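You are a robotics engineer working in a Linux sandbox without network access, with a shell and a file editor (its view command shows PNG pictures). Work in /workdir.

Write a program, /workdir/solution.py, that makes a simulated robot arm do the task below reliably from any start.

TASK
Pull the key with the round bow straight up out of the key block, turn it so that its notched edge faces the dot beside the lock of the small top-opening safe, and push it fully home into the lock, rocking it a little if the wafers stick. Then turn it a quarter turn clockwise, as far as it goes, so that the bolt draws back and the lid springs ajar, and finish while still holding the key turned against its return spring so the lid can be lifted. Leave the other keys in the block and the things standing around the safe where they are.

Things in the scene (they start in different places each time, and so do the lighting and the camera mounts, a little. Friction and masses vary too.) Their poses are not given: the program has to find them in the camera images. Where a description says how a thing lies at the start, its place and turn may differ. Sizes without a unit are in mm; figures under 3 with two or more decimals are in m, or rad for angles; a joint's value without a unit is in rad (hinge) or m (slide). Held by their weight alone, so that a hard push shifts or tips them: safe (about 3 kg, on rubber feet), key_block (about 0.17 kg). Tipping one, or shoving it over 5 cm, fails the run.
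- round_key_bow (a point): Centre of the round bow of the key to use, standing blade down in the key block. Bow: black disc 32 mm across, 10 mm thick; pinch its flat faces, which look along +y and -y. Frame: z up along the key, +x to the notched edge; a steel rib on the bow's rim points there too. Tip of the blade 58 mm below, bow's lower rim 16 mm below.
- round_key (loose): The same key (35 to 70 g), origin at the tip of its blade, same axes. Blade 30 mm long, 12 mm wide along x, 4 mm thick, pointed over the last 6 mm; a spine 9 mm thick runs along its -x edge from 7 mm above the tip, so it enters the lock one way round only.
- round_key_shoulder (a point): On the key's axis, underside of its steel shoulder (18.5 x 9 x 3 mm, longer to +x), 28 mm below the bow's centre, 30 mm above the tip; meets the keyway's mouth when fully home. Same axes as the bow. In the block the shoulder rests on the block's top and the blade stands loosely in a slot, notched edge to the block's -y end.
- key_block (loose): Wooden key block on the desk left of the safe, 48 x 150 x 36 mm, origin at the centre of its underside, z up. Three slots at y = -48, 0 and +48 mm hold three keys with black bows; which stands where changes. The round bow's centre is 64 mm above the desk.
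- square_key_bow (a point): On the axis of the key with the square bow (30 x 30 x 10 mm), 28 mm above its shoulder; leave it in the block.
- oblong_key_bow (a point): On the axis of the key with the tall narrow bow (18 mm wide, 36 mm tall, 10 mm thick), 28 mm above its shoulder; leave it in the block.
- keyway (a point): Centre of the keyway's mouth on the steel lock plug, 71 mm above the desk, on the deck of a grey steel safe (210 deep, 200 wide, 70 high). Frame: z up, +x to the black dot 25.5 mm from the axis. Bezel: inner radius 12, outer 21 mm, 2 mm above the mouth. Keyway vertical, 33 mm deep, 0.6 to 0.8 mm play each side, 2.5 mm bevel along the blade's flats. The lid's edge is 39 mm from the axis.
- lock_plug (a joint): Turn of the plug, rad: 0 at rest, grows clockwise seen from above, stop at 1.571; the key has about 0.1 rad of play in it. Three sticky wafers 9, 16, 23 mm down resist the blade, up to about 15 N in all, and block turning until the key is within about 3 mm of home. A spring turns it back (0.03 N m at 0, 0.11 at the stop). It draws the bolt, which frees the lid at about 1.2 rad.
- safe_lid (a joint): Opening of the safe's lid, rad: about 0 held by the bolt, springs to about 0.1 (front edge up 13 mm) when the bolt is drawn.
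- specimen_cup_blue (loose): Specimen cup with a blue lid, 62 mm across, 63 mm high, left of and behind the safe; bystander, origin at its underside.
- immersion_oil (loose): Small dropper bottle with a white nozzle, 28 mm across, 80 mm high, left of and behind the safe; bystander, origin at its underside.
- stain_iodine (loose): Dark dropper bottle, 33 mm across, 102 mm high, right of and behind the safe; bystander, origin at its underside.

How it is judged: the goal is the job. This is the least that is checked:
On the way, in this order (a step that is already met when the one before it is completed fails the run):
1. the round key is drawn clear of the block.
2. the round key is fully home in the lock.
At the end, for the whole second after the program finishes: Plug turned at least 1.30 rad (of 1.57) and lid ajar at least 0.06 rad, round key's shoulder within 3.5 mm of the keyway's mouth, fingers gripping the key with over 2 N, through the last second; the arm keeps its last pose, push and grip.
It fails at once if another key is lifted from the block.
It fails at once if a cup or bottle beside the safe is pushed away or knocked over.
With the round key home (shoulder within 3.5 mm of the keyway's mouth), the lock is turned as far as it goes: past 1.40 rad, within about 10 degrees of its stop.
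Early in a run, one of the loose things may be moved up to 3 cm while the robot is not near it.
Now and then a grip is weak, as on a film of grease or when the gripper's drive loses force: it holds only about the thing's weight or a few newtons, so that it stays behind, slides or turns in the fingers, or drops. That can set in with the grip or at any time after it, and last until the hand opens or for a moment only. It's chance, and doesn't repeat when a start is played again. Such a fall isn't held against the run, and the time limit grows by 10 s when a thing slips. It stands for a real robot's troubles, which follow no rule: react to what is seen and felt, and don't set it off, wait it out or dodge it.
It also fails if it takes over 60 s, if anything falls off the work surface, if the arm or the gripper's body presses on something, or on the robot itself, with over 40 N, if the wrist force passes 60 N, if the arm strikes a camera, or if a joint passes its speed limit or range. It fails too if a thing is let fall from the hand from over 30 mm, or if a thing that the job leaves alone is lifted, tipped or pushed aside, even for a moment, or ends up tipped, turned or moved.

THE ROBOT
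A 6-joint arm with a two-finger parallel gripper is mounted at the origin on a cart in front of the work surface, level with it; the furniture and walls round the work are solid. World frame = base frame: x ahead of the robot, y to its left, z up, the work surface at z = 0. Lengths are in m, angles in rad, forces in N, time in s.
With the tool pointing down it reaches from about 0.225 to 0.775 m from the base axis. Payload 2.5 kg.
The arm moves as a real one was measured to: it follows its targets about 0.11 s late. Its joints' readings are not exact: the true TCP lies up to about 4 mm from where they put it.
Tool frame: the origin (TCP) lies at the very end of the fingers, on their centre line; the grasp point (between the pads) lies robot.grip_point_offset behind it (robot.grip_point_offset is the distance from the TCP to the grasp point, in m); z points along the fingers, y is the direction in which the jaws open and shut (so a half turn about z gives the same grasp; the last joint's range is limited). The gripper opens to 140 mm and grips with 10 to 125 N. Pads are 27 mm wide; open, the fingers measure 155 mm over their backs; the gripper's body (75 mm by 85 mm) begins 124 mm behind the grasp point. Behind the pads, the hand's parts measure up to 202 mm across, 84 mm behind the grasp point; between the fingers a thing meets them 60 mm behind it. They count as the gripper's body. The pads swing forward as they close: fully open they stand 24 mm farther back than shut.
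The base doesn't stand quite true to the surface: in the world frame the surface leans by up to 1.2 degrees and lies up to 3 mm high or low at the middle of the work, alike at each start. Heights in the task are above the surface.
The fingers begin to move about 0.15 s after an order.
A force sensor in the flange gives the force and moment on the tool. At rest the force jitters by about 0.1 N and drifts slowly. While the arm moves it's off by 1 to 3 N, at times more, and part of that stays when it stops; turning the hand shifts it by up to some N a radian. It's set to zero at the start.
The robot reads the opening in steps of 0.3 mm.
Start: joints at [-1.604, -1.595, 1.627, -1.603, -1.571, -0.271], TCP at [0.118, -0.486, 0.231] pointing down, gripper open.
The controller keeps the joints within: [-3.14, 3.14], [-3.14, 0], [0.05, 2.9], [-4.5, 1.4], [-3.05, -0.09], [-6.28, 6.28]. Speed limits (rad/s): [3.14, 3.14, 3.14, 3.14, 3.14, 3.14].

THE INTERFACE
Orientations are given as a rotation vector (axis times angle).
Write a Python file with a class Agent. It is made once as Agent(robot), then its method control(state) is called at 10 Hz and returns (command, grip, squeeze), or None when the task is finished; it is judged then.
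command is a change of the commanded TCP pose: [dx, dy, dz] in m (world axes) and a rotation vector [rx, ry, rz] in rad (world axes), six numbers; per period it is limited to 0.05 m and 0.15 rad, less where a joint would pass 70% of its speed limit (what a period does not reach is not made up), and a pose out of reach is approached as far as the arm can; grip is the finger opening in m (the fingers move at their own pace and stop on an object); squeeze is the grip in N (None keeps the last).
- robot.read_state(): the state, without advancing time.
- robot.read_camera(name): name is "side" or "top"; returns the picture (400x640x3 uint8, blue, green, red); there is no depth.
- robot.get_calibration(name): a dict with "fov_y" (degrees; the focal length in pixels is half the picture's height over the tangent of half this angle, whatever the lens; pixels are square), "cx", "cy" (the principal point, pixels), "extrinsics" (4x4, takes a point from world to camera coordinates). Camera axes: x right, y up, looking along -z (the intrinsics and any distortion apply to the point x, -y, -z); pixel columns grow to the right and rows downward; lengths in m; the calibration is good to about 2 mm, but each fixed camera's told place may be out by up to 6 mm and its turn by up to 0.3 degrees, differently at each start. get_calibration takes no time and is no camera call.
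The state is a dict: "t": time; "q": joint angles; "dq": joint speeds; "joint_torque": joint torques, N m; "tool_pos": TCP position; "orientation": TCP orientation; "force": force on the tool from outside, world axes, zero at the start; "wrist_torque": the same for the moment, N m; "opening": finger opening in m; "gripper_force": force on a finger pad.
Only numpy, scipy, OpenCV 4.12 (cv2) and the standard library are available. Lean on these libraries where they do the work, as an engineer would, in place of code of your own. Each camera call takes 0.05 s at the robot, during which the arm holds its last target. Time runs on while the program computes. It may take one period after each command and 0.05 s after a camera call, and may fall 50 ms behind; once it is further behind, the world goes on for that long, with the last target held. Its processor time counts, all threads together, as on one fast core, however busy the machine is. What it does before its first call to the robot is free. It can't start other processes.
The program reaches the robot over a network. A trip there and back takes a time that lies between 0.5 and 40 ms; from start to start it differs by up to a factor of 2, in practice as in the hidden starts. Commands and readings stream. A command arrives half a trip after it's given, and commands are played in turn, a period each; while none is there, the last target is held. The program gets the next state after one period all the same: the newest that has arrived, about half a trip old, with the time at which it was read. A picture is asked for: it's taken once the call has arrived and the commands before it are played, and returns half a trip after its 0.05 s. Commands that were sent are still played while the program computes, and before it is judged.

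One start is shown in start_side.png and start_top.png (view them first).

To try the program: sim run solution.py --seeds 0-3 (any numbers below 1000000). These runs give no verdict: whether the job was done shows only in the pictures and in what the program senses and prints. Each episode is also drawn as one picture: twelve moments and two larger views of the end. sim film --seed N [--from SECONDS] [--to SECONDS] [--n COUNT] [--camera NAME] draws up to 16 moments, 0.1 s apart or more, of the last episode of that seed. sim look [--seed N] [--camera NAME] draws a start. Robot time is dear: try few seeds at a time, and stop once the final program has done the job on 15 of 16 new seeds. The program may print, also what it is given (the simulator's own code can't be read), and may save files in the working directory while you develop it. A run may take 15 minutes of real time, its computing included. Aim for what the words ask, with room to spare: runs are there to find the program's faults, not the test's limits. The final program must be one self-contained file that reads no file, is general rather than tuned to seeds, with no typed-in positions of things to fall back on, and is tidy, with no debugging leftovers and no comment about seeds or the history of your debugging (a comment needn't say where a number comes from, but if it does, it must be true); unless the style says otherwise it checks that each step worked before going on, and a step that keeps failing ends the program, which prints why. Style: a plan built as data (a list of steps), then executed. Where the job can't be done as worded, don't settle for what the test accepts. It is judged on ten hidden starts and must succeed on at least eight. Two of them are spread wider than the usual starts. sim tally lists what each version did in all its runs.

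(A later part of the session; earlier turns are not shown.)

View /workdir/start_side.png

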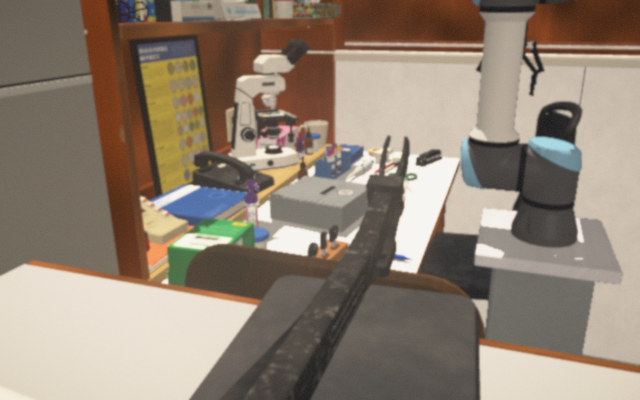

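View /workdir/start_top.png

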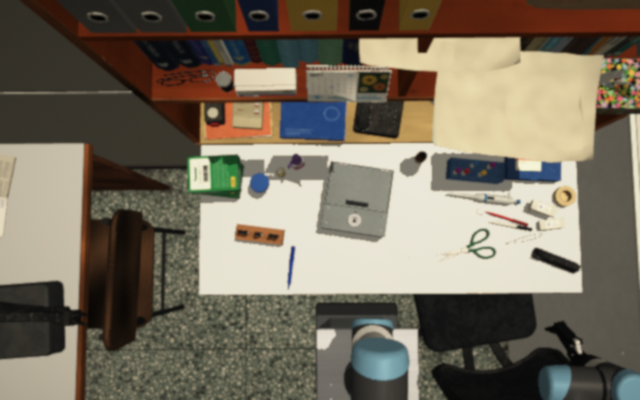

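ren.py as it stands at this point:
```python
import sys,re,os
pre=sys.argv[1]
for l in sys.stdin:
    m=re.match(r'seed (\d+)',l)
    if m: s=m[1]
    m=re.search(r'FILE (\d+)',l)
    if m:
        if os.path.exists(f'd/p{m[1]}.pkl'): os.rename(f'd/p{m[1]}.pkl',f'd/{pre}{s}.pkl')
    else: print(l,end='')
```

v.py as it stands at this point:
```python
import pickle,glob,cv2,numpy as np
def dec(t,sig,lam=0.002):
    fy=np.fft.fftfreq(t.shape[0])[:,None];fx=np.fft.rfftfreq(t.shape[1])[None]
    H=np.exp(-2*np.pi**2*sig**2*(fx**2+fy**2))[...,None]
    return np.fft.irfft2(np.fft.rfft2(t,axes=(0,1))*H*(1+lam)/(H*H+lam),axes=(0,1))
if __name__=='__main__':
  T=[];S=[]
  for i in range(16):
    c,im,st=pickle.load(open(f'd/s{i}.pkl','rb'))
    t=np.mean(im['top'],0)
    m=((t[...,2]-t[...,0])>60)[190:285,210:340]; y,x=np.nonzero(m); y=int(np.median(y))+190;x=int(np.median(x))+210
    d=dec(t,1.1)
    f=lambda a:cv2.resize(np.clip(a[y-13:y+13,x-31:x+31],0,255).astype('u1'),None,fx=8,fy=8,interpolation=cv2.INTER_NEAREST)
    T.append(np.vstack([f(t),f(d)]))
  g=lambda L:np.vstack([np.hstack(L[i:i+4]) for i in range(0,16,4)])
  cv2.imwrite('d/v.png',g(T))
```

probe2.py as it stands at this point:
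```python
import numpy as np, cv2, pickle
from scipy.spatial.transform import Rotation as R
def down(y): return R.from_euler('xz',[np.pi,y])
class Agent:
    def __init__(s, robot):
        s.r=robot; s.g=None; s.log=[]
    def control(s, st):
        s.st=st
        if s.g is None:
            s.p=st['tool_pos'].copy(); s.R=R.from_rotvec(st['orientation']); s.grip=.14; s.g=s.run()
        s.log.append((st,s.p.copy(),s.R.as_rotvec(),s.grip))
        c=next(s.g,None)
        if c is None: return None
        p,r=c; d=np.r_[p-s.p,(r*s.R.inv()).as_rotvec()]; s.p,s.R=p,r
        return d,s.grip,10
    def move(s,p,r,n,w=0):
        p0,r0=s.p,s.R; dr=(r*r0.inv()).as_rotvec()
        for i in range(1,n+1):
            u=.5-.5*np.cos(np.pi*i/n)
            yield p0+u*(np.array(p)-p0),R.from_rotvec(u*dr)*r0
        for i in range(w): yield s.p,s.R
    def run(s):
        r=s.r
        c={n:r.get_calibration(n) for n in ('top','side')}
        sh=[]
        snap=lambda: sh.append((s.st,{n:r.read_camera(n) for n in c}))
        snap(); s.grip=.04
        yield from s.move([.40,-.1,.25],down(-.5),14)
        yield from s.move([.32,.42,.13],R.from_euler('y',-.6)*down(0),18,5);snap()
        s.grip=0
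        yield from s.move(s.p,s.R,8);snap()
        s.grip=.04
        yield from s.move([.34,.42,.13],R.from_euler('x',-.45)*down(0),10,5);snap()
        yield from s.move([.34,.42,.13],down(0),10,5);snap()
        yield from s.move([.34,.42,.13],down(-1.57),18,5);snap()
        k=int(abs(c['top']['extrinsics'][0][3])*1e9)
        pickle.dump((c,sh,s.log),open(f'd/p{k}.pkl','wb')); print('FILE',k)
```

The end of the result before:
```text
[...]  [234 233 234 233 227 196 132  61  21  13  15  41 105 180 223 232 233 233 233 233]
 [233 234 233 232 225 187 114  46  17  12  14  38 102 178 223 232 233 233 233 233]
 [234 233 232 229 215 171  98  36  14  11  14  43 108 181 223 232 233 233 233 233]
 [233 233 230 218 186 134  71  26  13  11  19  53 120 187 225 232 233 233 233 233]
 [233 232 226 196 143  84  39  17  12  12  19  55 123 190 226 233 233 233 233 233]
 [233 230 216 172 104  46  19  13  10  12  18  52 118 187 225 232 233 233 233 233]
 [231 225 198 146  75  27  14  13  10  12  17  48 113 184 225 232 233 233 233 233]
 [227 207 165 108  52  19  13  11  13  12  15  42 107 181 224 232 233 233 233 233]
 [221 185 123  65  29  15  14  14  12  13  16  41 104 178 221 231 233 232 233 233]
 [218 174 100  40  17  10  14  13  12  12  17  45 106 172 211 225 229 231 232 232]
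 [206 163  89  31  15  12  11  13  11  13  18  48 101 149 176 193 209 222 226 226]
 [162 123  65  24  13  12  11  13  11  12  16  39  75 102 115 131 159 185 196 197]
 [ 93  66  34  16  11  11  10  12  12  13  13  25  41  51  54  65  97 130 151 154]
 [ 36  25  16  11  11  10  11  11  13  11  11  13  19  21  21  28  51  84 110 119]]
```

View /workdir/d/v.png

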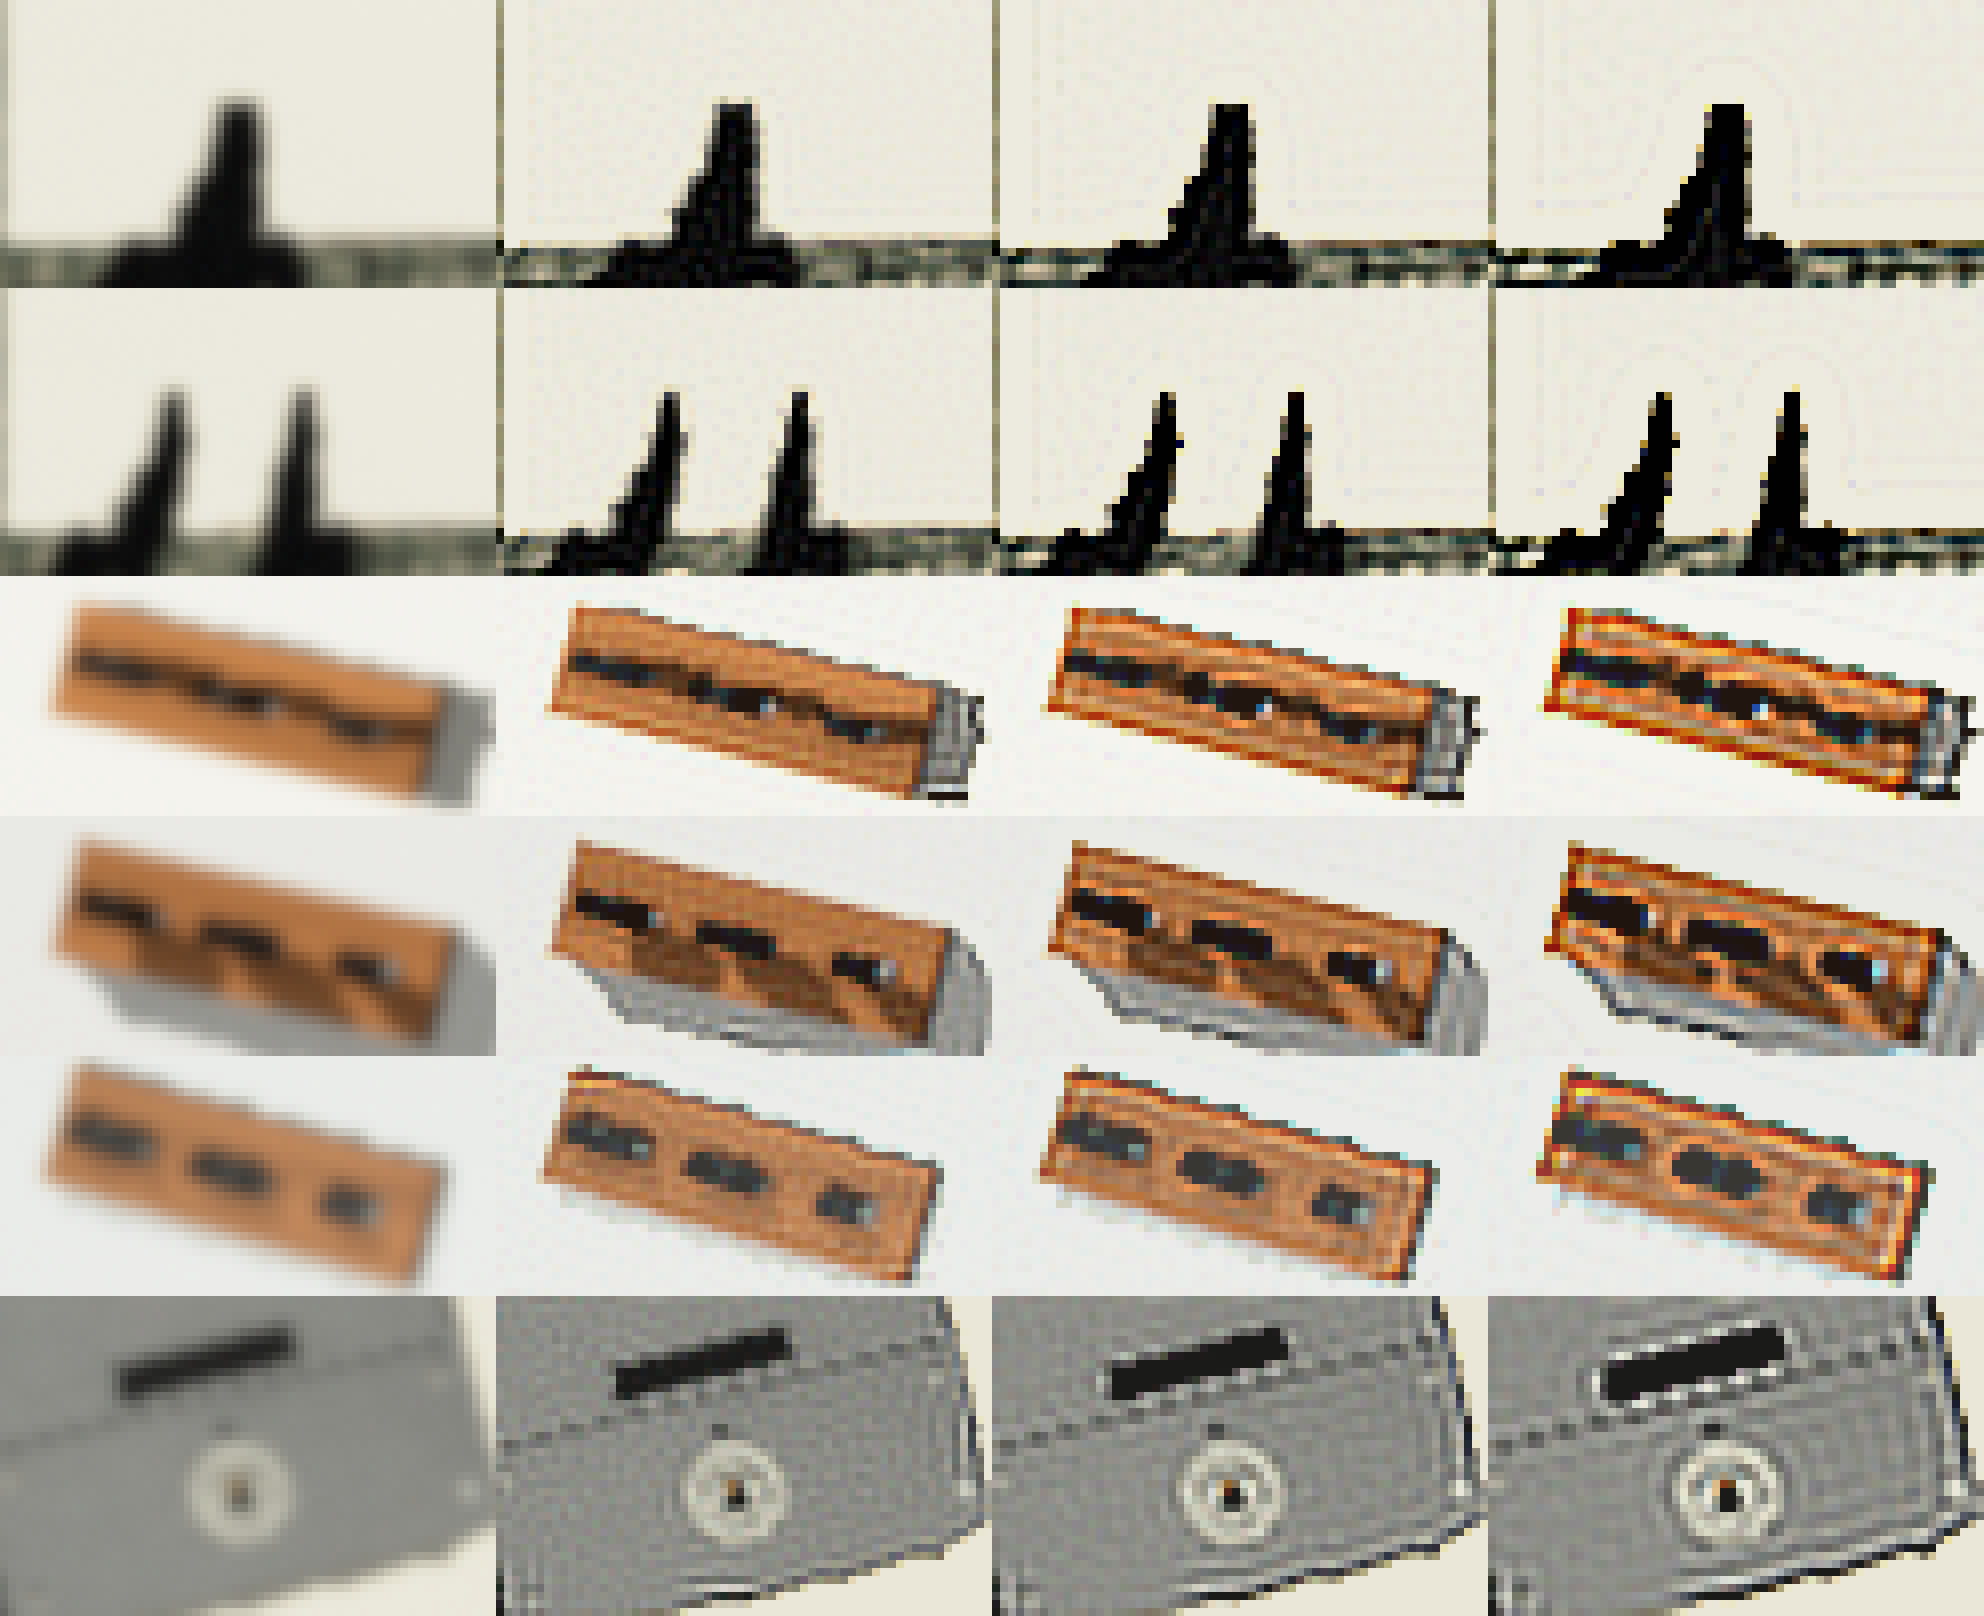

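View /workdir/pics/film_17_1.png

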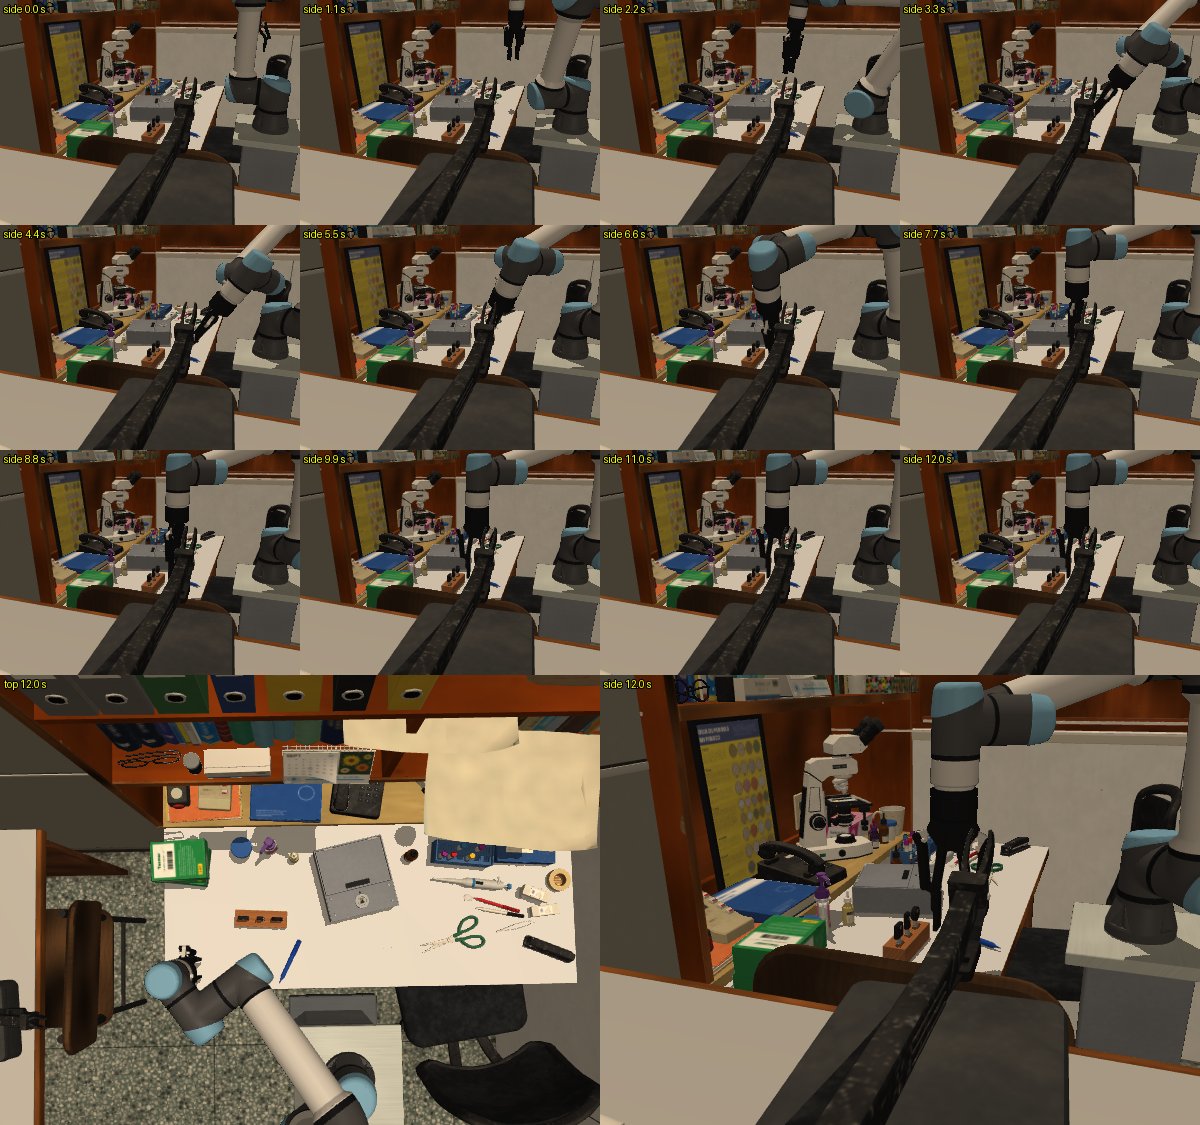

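```bash
cd /workdir; cat > vis.py <<'E'
import cv2
import numpy as np
from scipy.ndimage import map_coordinates
from scipy.optimize import least_squares
from scipy.spatial import ConvexHull
from scipy.spatial.transform import Rotation

MM = 1e-3
UP = np.array([0.0, 0.0, 1.0])

BLOCK_SIZE = np.array([48, 150, 36]) * MM
SLOTS = np.array([-48, 0, 48]) * MM
BOW_HEIGHT = 64 * MM
MOUTH_HEIGHT = 71 * MM
BEZEL_RADIUS = 21 * MM
FING=[13.5,5.0,10.0]

class StepFailed(Exception):
    pass


def heading(yaw):
    return np.array([np.cos(yaw), np.sin(yaw), 0.0])


def place(points, pose):
    """Points of an upright frame at pose (x, y, yaw), in world coordinates."""
    c, s = np.cos(pose[2]), np.sin(pose[2])
    return np.asarray(points) @ np.array([[c, s, 0], [-s, c, 0], [0, 0, 1]]) + [pose[0], pose[1], 0]


def box(xs, ys, zs):
    """All points with x, y and z from the given lists."""
    return np.stack(np.meshgrid(xs, ys, zs, indexing="ij"), -1).reshape(-1, 3).astype(float)


def sample(image, pixels):
    return map_coordinates(image, [pixels[..., 1], pixels[..., 0]], order=1, mode="nearest")


class Camera:
    def __init__(self, calibration, rows=400):
        self.focal = rows / 2 / np.tan(np.radians(calibration["fov_y"]) / 2)
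        self.centre = np.array([calibration["cx"], calibration["cy"]])
        to_world = np.linalg.inv(calibration["extrinsics"])
        self.axes = to_world[:3, :3] * [1, -1, -1]
        self.origin = to_world[:3, 3]

    def project(self, points):
        local = (np.asarray(points) - self.origin) @ self.axes
        return self.centre + self.focal * local[..., :2] / local[..., 2:]

    def locate(self, pixels, height):
        flat = (np.asarray(pixels) - self.centre) / self.focal
        rays = np.insert(flat, 2, 1.0, axis=-1) @ self.axes.T
        return self.origin + rays * (height - self.origin[2]) / rays[..., 2:]

    def window(self, points):
        pixels = self.project(points)
        (left, top), (right, bottom) = np.maximum([pixels.min(0), pixels.max(0)], 0).astype(int)
        return np.s_[top:bottom, left:right], np.array([left, top])

WORK_AREA = box([0.22, 0.74], [-0.30, 0.64], [0.0])

def sharpen(picture, window):
    """Undo the lens blur inside a window (bounded, accelerated Landweber iteration)."""
    picture = picture.astype(np.float32)
    seen = picture[window].copy()
    white = np.percentile(seen[::3, ::3], 90, axis=(0, 1)).astype(np.float32)
    sharp = ahead = seen
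    for k in range(20):
        error = seen - cv2.GaussianBlur(ahead, (7, 7), 1.0)
        better = np.clip(ahead + cv2.GaussianBlur(error, (7, 7), 1.0), 0, white + 3)
        sharp, ahead = better, better + k / (k + 3) * (better - sharp)
    picture[window] = sharp
    return picture / white


def silhouette(camera, corners, pose):
    """Points along the outline of a convex body, in its own frame, and their outward picture normals."""
    pixels = camera.project(place(corners, pose))
    hull = ConvexHull(pixels)
    points, normals = [], []
    for (i, j), plane in zip(hull.simplices, hull.equations):
        count = max(1, round(np.linalg.norm(pixels[i] - pixels[j])) - 2)
        points.append(np.linspace(corners[i], corners[j], count + 2)[1:-1])
        normals.append(np.tile(plane[:2], (count, 1)))
    return np.vstack(points), np.vstack(normals)


def fit_outline(camera, image, corners, pose, turn=True, keep=None):
    pose = np.array(pose, float)
    free = np.eye(3)[: 3 if turn else 2]
    for reach in (3.0, 2.0, 1.5, 1.5):
        points, normals = silhouette(camera, corners, pose)
        if keep:
            points, normals = points[keep(points)], normals[keep(points)]
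        pixels = camera.project(place(points, pose))
        steps = np.arange(-reach, reach + 0.1, 0.25)
        profiles = sample(image, pixels[:, None] + steps[:, None] * normals[:, None])
        fall = np.maximum(-np.diff(profiles), 1e-6)
        edges = (fall**2) @ (steps[1:] - 0.125) / (fall**2).sum(1)
        contrast = fall.sum(1)
        weights = np.minimum(contrast / np.median(contrast), 1)

        def misses(change):
            moved = camera.project(place(points, pose + change @ free)) - pixels
            return weights * ((moved * normals).sum(1) - edges)

        fit = least_squares(misses, np.zeros(len(free)), loss="soft_l1", f_scale=0.25, ftol=1e-4)
        pose += fit.x @ free
    return pose, np.median(np.abs(fit.fun)), np.median(contrast)


def find_block(camera, picture):
    window, corner = camera.window(WORK_AREA)
    blue, green, red = cv2.split(picture)
    wood = (red - blue) / (red + 0.1)
    mask = ((wood > 0.2) & (red > 1.15 * green))[window].astype(np.uint8)
    mask = cv2.morphologyEx(mask, cv2.MORPH_CLOSE, np.ones((5, 5)))
    found = []
    for contour in cv2.findContours(mask, cv2.RETR_EXTERNAL, cv2.CHAIN_APPROX_SIMPLE)[0]:
        outline = camera.locate(contour[:, 0] + corner, BLOCK_SIZE[2] / 2)
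        centre, sides, degrees = cv2.minAreaRect(outline[:, :2].astype(np.float32))
        yaw = np.radians((degrees + 90 * (sides[0] > sides[1]) + 90) % 180 - 90)
        found.append((np.linalg.norm(sorted(sides) - BLOCK_SIZE[:2]), (*centre, yaw)))
    if not found or min(found)[0] > 25 * MM:
        raise StepFailed("the key block is not to be seen")
    corners = box([-0.5, 0.5], [-0.5, 0.5], [0, 1]) * BLOCK_SIZE
    return fit_outline(camera, wood, corners, min(found)[1])


def bow_lengths(camera, picture, block):
    along = np.arange(-22, 22.1, 0.5) * MM
    across = np.arange(-8, 8.1, 1) * MM
    red = picture[..., 2]
    wood = np.percentile(sample(red, camera.project(place(box([-18 * MM, 18 * MM], 3 * along, BLOCK_SIZE[2]), block))), 75)
    out=[]
    for slot in SLOTS:
        patch = sample(red, camera.project(place(box(across, slot + along, BOW_HEIGHT), block))).reshape(len(across), -1)
        black = np.median(patch.min(0)[np.abs(along) < 7 * MM])
        dark = np.clip((0.4 - (patch - black) / (wood - black)) / 0.25, 0, 1)
        out.append((dark.max(0).sum()*.5, dark.max(0)@along/dark.max(0).sum()/MM, dark.sum(1)@across/dark.sum()/MM))
    return np.array(out)

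HANDLE = box([47 * MM, 59 * MM], [-35 * MM, 35 * MM], [MOUTH_HEIGHT + 5 * MM])
BEZEL = np.array([BEZEL_RADIUS * heading(a) + (MOUTH_HEIGHT + 2 * MM) * UP for a in np.arange(0, 2 * np.pi, np.pi / 20)])

def find_lock(camera, picture):
    window, corner = camera.window(WORK_AREA)
    grey = picture.mean(2)
    def detail(image):
        return cv2.GaussianBlur(image, (0, 0), 1) - cv2.GaussianBlur(image, (0, 0), 3)
    scene = detail(np.log(grey[window] + 0.2))
    middle = WORK_AREA.mean(0)[:2]
    half = 26
    shift = half - camera.project([*middle, MOUTH_HEIGHT])
    slot = box([-6 * MM, 6 * MM], [-2 * MM, 2 * MM], [MOUTH_HEIGHT])
    found = []
    for yaw in np.radians(np.arange(-80, 81, 8)):
        template = np.zeros((2 * half + 1, 2 * half + 1), np.float32)
        for part, shade in ((BEZEL, 0.35), (slot, -0.4), (HANDLE, -0.7)):
            outline = 16 * (camera.project(place(part, (*middle, yaw))) + shift)
            cv2.fillConvexPoly(template, cv2.convexHull(outline.astype(np.int32)), shade, shift=4)
        _, score, _, at = cv2.minMaxLoc(cv2.matchTemplate(scene, detail(template), cv2.TM_CCOEFF_NORMED))
        found.append((score, (*camera.locate(corner + at + half, MOUTH_HEIGHT)[:2], yaw)))
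    score, rough = max(found)
    b = fit_outline(camera, grey, BEZEL, rough, turn=False)
    h = fit_outline(camera, -grey, HANDLE, rough)
    return score, rough, b, h

def find_fingers(camera, picture, empty, position, orientation):
    w,t0,t1=FING
    wedge = np.vstack([box([-w, w], [-t0, t0], [0]), box([-w, w], [-t1, t1], [-55])]) * MM
    corners = orientation.apply(wedge) + position[2] * UP
    shade = picture.max(2)
    pose = np.array([*position[:2], 0.0])
    tip = camera.project(position)
    forward = tip - camera.project(position - orientation.apply([0, 0, 55 * MM]))
    length = np.linalg.norm(forward)
    def near_tip(points):
        return (tip - camera.project(place(points, pose))) @ forward < 0.75 * length**2
    points, normals = silhouette(camera, corners, pose)
    pixels, normals = camera.project(place(points, pose))[near_tip(points)], normals[near_tip(points)]
    span = np.arange(-8, 8.1, 0.5)
    shifts = box(span, span, [0])[:, None, :2]
    light = np.minimum(shade / np.maximum(empty.max(2),.05), 0.6)
    score = (sample(light, pixels + shifts + normals) - sample(light, pixels + shifts - normals)).mean(1)
    rough = camera.locate(tip + shifts[score.argmax(), 0], position[2])
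    return fit_outline(camera, -shade, corners, (*rough[:2], 0), turn=False, keep=near_tip)+(corners,)
E
cat > t.py <<'E'
from vis import *
import pickle,time
np.set_printoptions(precision=1,suppress=True,linewidth=220)
T=[]
for i in range(16):
    c,im,st=pickle.load(open(f'd/s{i}.pkl','rb'))
    cam=Camera(c['top']);t0=time.process_time()
    p=sharpen(im['top'][0],cam.window(WORK_AREA)[0]);t1=time.process_time()
    b,e,_=find_block(cam,p); L=bow_lengths(cam,p,b);t2=time.process_time()
    sc,ro,bz,h=find_lock(cam,p);t3=time.process_time()
    hc=place(HANDLE.mean(0),h[0])[:2]-bz[0][:2]
    print(i,b*[1e3,1e3,57.3],f'{e:.2f}',*L.T,f'{sc:.2f}',bz[0]*[1e3,1e3,57.3],f'{bz[1]:.2f} {bz[2]:.2f} {h[1]:.2f} yaw {h[0][2]*57.3:.1f} {np.arctan2(hc[1],hc[0])*57.3:.1f} {np.linalg.norm(hc)*1e3:.1f}',np.array([t1-t0,t2-t1,t3-t2])*1e3)
    big=cv2.resize((p*230).clip(0,255).astype('u1'),None,fx=7,fy=7,interpolation=cv2.INTER_LINEAR)
    for cs,po in ((box([-0.5, 0.5], [-0.5, 0.5], [0, 1]) * BLOCK_SIZE,b),(BEZEL,bz[0]),(HANDLE,h[0])):
        for q in cam.project(place(silhouette(cam,cs,po)[0],po)): cv2.circle(big,tuple((q*7+3.5).astype(int)),1,(0,255,0),-1)
    cr=lambda q,h:(lambda x,y:big[y-h:y+h,x-230:x+230])(*(cam.project(q)*7).astype(int))
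    T.append(np.vstack([cr([*b[:2],.02],100),cr([bz[0][0]+.02,bz[0][1],.07],120)]))
cv2.imwrite('d/v.png',np.vstack([np.hstack(T[i:i+4]) for i in range(0,16,4)]))
c,sh,log=pickle.load(open('d/h1.pkl','rb'));cam=Camera(c['top']);w=cam.window(WORK_AREA)[0]
st,im=sh[2]
r=find_fingers(cam,sharpen(im['top'],w),sharpen(sh[0][1]['top'],w),st['tool_pos'],Rotation.from_rotvec(st['orientation']))
print((r[0]-st['tool_pos'])*1e3,r[1:3])
E
python3 t.py
```

View /workdir/d/v.png

```text
0 [508.  393.1   6.7] 0.52 [23.  34.1 29.4] [-3.9 -3.  -1.3] [-0.2 -1.1 -1.5] 0.81 [489.1  28.  -16. ] 0.39 0.21 0.06 yaw -14.4 -15.2 51.8 [19.8 14.  33.5]
1 [462.7 255.3  -3.3] 0.27 [29.  16.1 29.4] [-1.1 -1.4 -1.8] [-0.1  0.1 -0. ] 0.77 [485.3 -26.9  16. ] 0.41 0.22 0.08 yaw 12.8 13.9 51.3 [18.9 10.  34. ]
2 [484.  370.  -15.2] 0.32 [37.5 37.4 35.3] [ 0.4 -0.2 -3.2] [ 0.4  0.4 -0.1] 0.78 [465.1  19.   -8. ] 0.29 0.17 0.05 yaw -11.7 -13.4 51.9 [20.5 10.  34.5]
3 [432.3 361.2 -11.1] 0.50 [28.1 21.5 33.3] [-2.5 -3.8 -3.6] [-0.3  0.   0.8] 0.81 [449.2   4.1   0. ] 0.34 0.23 0.13 yaw 2.1 2.8 52.2 [15.3  9.9 32.7]
4 [413.7 303.3 -10.9] 0.55 [27.8 26.7 18.4] [-1.5 -0.2 -1.8] [-0.6 -0.2  0.5] 0.82 [428.2   2.6 -16. ] 0.49 0.13 0.10 yaw -12.2 -12.2 51.1 [17.   8.8 32.9]
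5 [370.2 393.9 -15.1] 0.57 [27.6 28.9 19.2] [-2.5 -2.5 -2.1] [0.8 1.4 1.6] 0.86 [426.3 118.3  -8. ] 0.16 0.29 0.14 yaw -6.4 -6.2 51.8 [15.8  9.2 32.7]
6 [475.9 291.9  -5.7] 0.27 [16.1 28.1 29.7] [-0.5 -1.1 -0.8] [-0.2 -0.1 -0.3] 0.84 [437.9 -58.    0. ] 0.33 0.21 0.10 yaw -3.6 -2.6 51.6 [15.3  8.8 32.2]
7 [463.5 331.7  10.7] 0.55 [29.8 19.5 29.4] [-2.  -2.6 -1.6] [-0.  -0.6 -1.2] 0.82 [491.5  36.6  -8. ] 0.52 0.15 0.09 yaw -8.0 -7.7 51.5 [16.7 10.1 32.7]
8 [482.3 269.2  -5.1] 0.49 [28.5 20.1 29.9] [-0.1 -0.7 -0.9] [ 0.6  0.4 -0.7] 0.88 [442.5   0.6   8. ] 0.08 0.27 0.11 yaw 8.1 8.8 52.1 [18.  10.1 36.2]
9 [496.5 408.3  13.8] 0.49 [17.1 29.4 29.5] [-2.5 -2.9 -2.6] [-1.1 -1.5 -1.6] 0.77 [498.5  17.    8. ] 0.30 0.24 0.10 yaw 7.8 7.8 51.1 [15.1  9.3 33.9]
10 [434.3 231.6  11.5] 0.27 [29.9 18.2 29.6] [-0.3 -0.1 -0.9] [0.6 1.  0.4] 0.82 [457.2 -91.8  -8. ] 0.30 0.32 0.15 yaw -10.2 -8.9 52.3 [16.5  8.8 32.7]
11 [424.1 380.  -12.5] 0.46 [16.6 29.  28. ] [-0.6 -1.2 -0.5] [0.2 0.4 0.8] 0.72 [442.1  39.8 -16. ] 0.28 0.20 0.12 yaw -12.8 -14.3 51.9 [15.1  8.7 33.8]
12 [506.6 179.6 -13.9] 0.64 [27.  26.3 17.9] [ 0.   0.1 -0.3] [-0.4 -1.3 -1.7] 0.75 [508.8 -62.6  -8. ] 0.27 0.22 0.07 yaw -9.6 -8.7 51.3 [15.6  9.4 34.7]
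13 [432.6 395.9 -16.9] 0.37 [17.4 30.9 31.4] [-1.3 -2.9 -1.9] [1.4 1.  1.3] 0.78 [490.2  87.4  -8. ] 0.20 0.28 0.21 yaw -6.8 -7.4 52.1 [15.3  8.5 32.6]
14 [501.9 304.4   7.4] 0.33 [28.4 15.9 28.5] [-1.7 -1.3 -1. ] [0.4 0.7 0.2] 0.80 [507.9 -55.    8. ] 0.34 0.28 0.10 yaw 10.4 12.0 52.5 [16.4  8.9 34.1]
15 [488.5 179.7  -5.7] 0.45 [31.5 17.7 31.2] [-0.   0.3 -0.1] [-0.2 -0.9 -0.9] 0.68 [356.4 166.1  56. ] 0.21 0.00 0.11 yaw 57.5 45.3 48.4 [15.4  8.4 34.1]
[  -6.5    7.8 -129.7] (np.float64(0.10992836364949844), np.float32(0.94445467))
```

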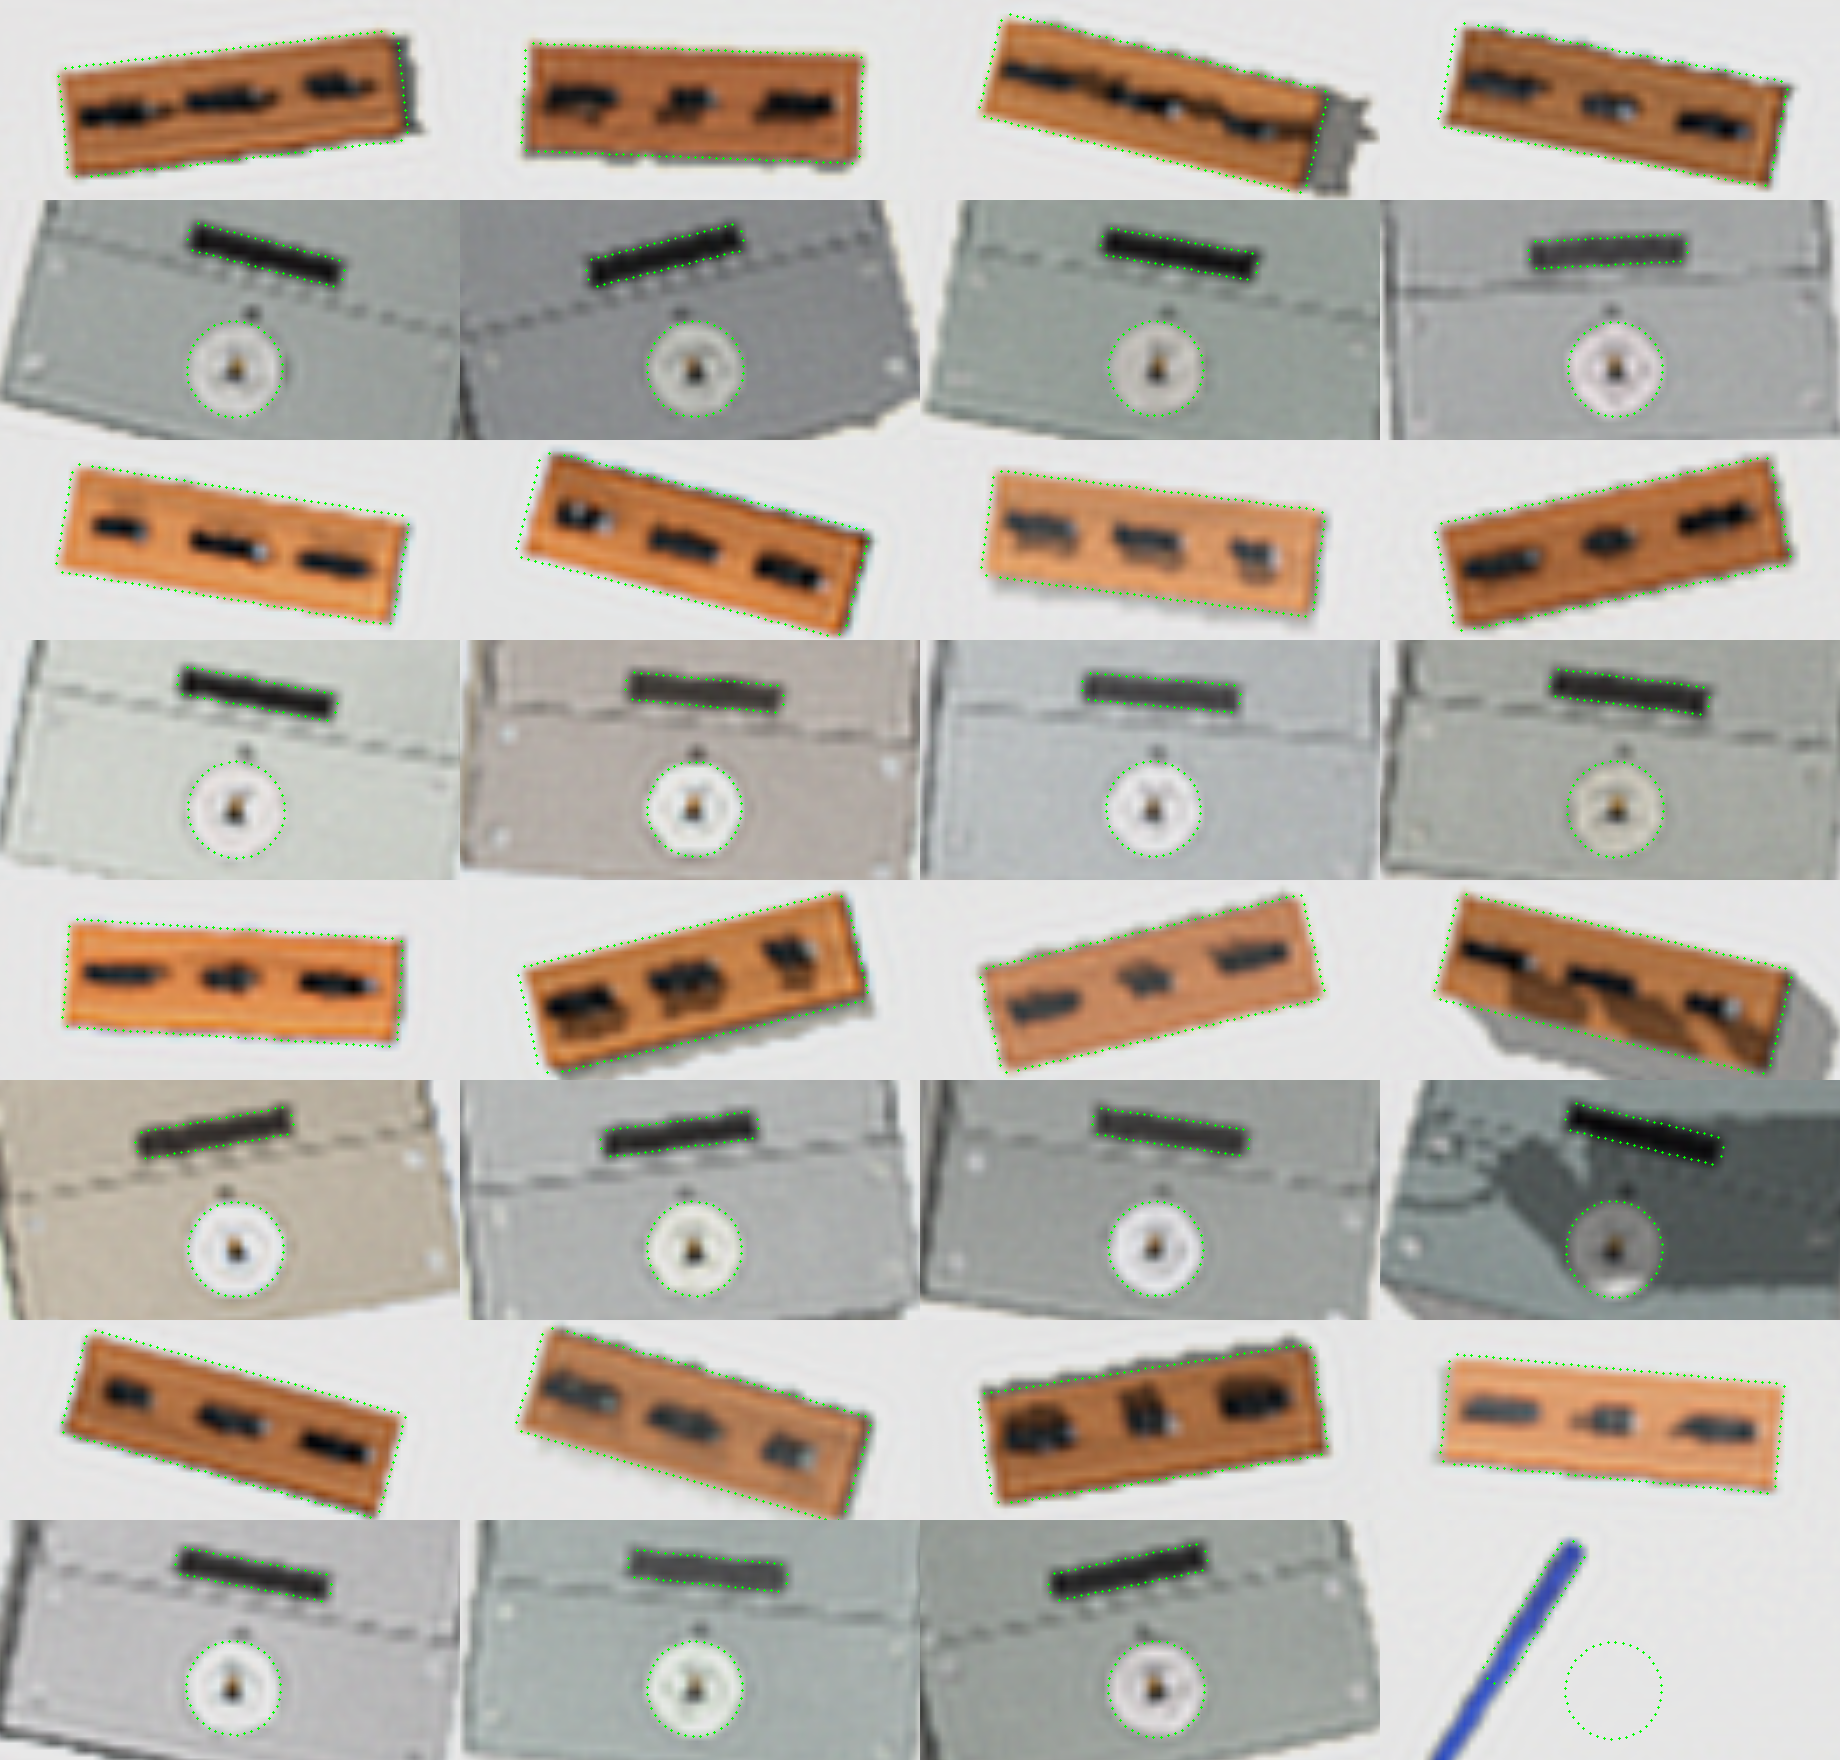

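```bash
cd /workdir; python3 - <<'E'
s=open('vis.py').read()
s=s.replace("""pose + change @ free)) - pixels
            return weights * ((moved * normals).sum(1) - edges)""","""pose + change[1:] @ free)) - pixels
            return np.append(weights * ((moved * normals).sum(1) + change[0] - edges), 0.5 * change[0])""")
s=s.replace("np.zeros(len(free))","np.zeros(len(free) + 1)").replace("pose += fit.x @ free","pose += fit.x[1:] @ free").replace("np.median(contrast)\n\n\ndef find_b","fit.x[0]\n\n\ndef find_b")
s=s.replace("    red = picture[..., 2]\n","    red = (picture[..., 2]-picture[...,0])/(picture[..., 2]+.1)\n").replace("(0.4 - (patch - black) / (wood - black)) / 0.25","(0.7 - (patch) / (wood)) / 0.4").replace("        black =","        patch=cv2.blur(patch,(1,5))\n        black =")
s=s.replace("""        _, score, _, at = cv2.minMaxLoc(cv2.matchTemplate(scene, detail(template), cv2.TM_CCOEFF_NORMED))
""","""        template = detail(template)
        inner = np.s_[16:-16, 16:-16]
        whole = cv2.matchTemplate(scene, template, cv2.TM_CCOEFF_NORMED)
        lock = cv2.matchTemplate(scene[inner], template[inner], cv2.TM_CCOEFF_NORMED)
        _, score, _, at = cv2.minMaxLoc(np.minimum(whole, lock))
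""").replace("[47 * MM, 59 * MM]","[46 * MM, 58 * MM]")
open('vis.py','w').write(s)
s=open('probe2.py').read()
a=s.index("        snap(); s.grip=.04"); b=s.index("        k=int")
s=s[:a]+"""        snap(); s.grip=0
        yield from s.move([.34,.0,.12],R.from_euler('x',.7)*down(-1.57),24,4);snap()
        yield from s.move([.341,.011,.12],R.from_euler('x',.7)*down(-1.57),3,4);snap()
        yield from s.move([.36,.42,.12],R.from_euler('x',.8)*down(-1.57),18,4);snap()
        yield from s.move([.36,.42,.12],R.from_euler('y',-.7)*down(-1.57),16,4);snap()
        yield from s.move([.36,.42,.12],R.from_euler('y',-.7)*down(-.6),12,4);snap()
        yield from s.move([.36,.42,.12],R.from_euler('y',-.7)*down(0),9,4);snap()
        yield from s.move([.3615,.4215,.12],R.from_euler('y',-.7)*down(0),1,3);snap()
        yield from s.move([.36,.42,.12],R.from_euler('y',-.4)*down(0),7,4);snap()
"""+s[b:]
open('probe2.py','w').write(s)
E
python3 t.py; sim run probe2.py --seeds 9 | python3 ren.py h
cat > t2.py <<'E'
from vis import *
import vis,pickle
np.set_printoptions(precision=2,suppress=True,linewidth=220)
c,sh,log=pickle.load(open('d/h9.pkl','rb'));cam=Camera(c['top']);w=cam.window(WORK_AREA)[0]
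for F in ([13.5,5,10],[11,5,10],[11,3.5,10]):
  vis.FING[:]=F;print(F);T=[]
  for st,im in sh[1:]:
    p=sharpen(im['top'],w)
    r=find_fingers(cam,p,sharpen(sh[0][1]['top'],w),st['tool_pos'],Rotation.from_rotvec(st['orientation']))
    print((r[0]-st['tool_pos'])[:2]*1e3,np.array(r[1:3]))
    big=cv2.resize((p*230).clip(0,255).astype('u1'),None,fx=11,fy=11,interpolation=0)
    for q in cam.project(place(silhouette(cam,r[3],r[0])[0],r[0])): cv2.circle(big,tuple((q*11+5.5).astype(int)),2,(0,255,0),-1)
    x,y=(cam.project(st['tool_pos'])*11).astype(int);T.append(big[y-240:y+240,x-240:x+240])
cv2.imwrite('d/w.png',np.vstack([np.hstack(T[:4]),np.hstack(T[4:])]))
E
python3 t2.py
```

View /workdir/d/w.png

```text
0 [508.  393.1   7.5] 0.09 [22.6 33.2 35.6] [-3.3 -2.5 -1.5] [-1.  -0.8 -0.8] 0.78 [488.5  27.9 -16. ] 0.06 -0.42 0.07 yaw -14.4 -14.9 52.4 [20.3 17.6 47.9]
1 [462.8 254.6  -3.2] 0.10 [29.  18.9 31. ] [-2.2 -3.2 -1. ] [0.4 0.8 0.2] 0.77 [485.4 -26.8  16. ] 0.12 -0.43 0.05 yaw 12.8 13.7 51.3 [17.  13.1 45.3]
2 [483.9 370.  -15.2] 0.07 [24.9 34.3 35.8] [-3.3 -3.1 -0.3] [-0.8 -0.3 -0.2] 0.78 [464.9  18.8 -16. ] 0.12 -0.32 0.05 yaw -11.7 -13.1 52.0 [15.7 11.3 45.4]
3 [431.7 359.8 -11.7] 0.08 [32.3 23.9 36.1] [-3.1 -3.4 -0.2] [ 0.2 -0.3  0. ] 0.80 [449.    4.2   0. ] 0.17 -0.33 0.10 yaw 2.0 2.7 52.5 [15.3 15.8 46.9]
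4 [413.  303.2 -11.6] 0.08 [28.2 31.9 23.4] [-1.5 -3.7 -1.3] [0.4 0.5 0.3] 0.77 [427.7   2.9  -8. ] 0.10 -0.52 0.07 yaw -12.2 -12.3 51.7 [17.9 15.9 49.8]
5 [369.8 392.2 -15.8] 0.09 [31.1 30.7 28. ] [-3.3 -1.8 -0.7] [0.9 0.7 1.3] 0.84 [426.3 118.2  -8. ] 0.10 -0.19 0.12 yaw -6.5 -6.3 51.8 [14.8 18.7 44.9]
6 [475.9 291.8  -5.7] 0.07 [21.6 30.8 33.2] [-3.  -2.5 -0.6] [-0.7 -0.2 -0.1] 0.85 [437.8 -58.4   0. ] 0.09 -0.36 0.04 yaw -3.6 -2.1 51.7 [15.  12.8 45.4]
7 [463.8 330.8  11.1] 0.06 [30.  20.7 34.5] [-2.5 -2.6 -1.1] [-0.7 -0.4 -0.5] 0.79 [490.9  35.7  -8. ] 0.10 -0.61 0.05 yaw -8.0 -6.7 52.0 [16.  18.8 51.9]
8 [482.3 269.2  -4.6] 0.12 [32.4 19.7 31.1] [-3.1 -1.9 -1. ] [ 0.  -0.  -0.6] 0.87 [442.4   0.6   8. ] 0.07 -0.03 0.11 yaw 8.1 8.8 52.1 [17.1 13.5 43.6]
9 [497.  407.   14.2] 0.09 [21.7 29.1 31.7] [-3.5 -1.4  0.7] [-1.4 -1.3 -1. ] 0.78 [498.5  16.9   8. ] 0.08 -0.33 0.08 yaw 7.8 7.8 51.2 [14.9 14.3 43.5]
10 [434.3 231.6  11.5] 0.06 [30.3 19.3 29.9] [-0.9 -1.5 -0.7] [0.4 0.5 0.2] 0.81 [457.2 -91.7  -8. ] 0.08 -0.32 0.07 yaw -10.2 -9.1 52.4 [16.6 12.6 44. ]
11 [424.3 379.6 -12.7] 0.08 [23.1 29.6 35. ] [-4.  -1.5 -0.9] [1.  0.5 0.6] 0.68 [442.3  39.4 -16. ] 0.10 -0.33 0.16 yaw -12.8 -14.0 51.6 [15.5 12.8 48.5]
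12 [506.  179.5 -13.5] 0.08 [31.4 30.8 20.4] [-2.6 -2.2 -1.2] [-0.1 -0.4 -0.8] 0.75 [508.9 -62.5  -8. ] 0.07 -0.29 0.06 yaw -9.6 -8.9 51.2 [16.7 15.8 44.2]
13 [432.3 395.1 -17.1] 0.09 [23.3 32.  36.8] [-3.4 -2.8 -0.2] [1.4 1.1 1. ] 0.76 [490.2  87.4  -8. ] 0.10 -0.18 0.11 yaw -6.8 -7.4 52.0 [15.9 13.7 49.9]
14 [501.9 303.6   7.5] 0.08 [28.8 21.1 32.1] [-2.2 -3.4 -0.5] [-1.3 -2.  -1.3] 0.80 [507.8 -54.8   8. ] 0.10 -0.34 0.07 yaw 10.4 11.8 52.6 [15.4 13.3 46.9]
15 [488.3 179.6  -5.4] 0.10 [32.2 20.6 31.6] [-1.3 -2.3 -1. ] [-0.2 -0.6 -0.3] 0.62 [495.8 -68.7 -16. ] 0.08 -0.23 0.10 yaw -12.9 -12.3 51.2 [17.  13.6 47.4]
[  -6.1    7.7 -129.7] (np.float64(0.13198739985889985), np.float64(-0.057328450580214435))
seed 9: ran (14.63 s)
  peaks (forces smoothed over 0.04 s; joint_speed as a share of its limit): {'wrist_N': 0.87, 'joint_speed': 0.46}
  printed:
seed 9 drawn, picture: /workdir/pics/film_18_9.png
1 run
[13.5, 5, 10]
[7.37 0.57] [ 0.24 -0.05]
[7.2  0.91] [ 0.23 -0.09]
[8. 1.] [ 0.23 -0.22]
[9.47 2.79] [ 0.08 -0.62]
[6.85 4.18] [ 0.19 -0.15]
[5.82 2.59] [ 0.18 -0.1 ]
[6.62 2.78] [ 0.17 -0.2 ]
[6.7  1.93] [ 0.13 -0.26]
[11, 5, 10]
[7.31 2.37] [ 0.24 -0.05]
[7.15 2.73] [ 0.23 -0.09]
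[7.96 3.09] [ 0.23 -0.22]
[6.98 3.26] [0.08 0.13]
[7.64 3.6 ] [ 0.12 -0.02]
[7.15 2.76] [ 0.13 -0.02]
[7.77 2.93] [ 0.11 -0.1 ]
[8.39 2.12] [ 0.17 -0.16]
[11, 3.5, 10]
[7.29 1.41] [0.22 0.27]
[7.17 1.82] [0.29 0.23]
[7.91 2.21] [0.24 0.08]
[7.84 3.09] [0.09 0.2 ]
[7.21 4.02] [0.17 0.31]
[6.42 2.58] [0.17 0.33]
[7.17 2.79] [0.11 0.23]
[7.84 1.75] [0.15 0.15]
```

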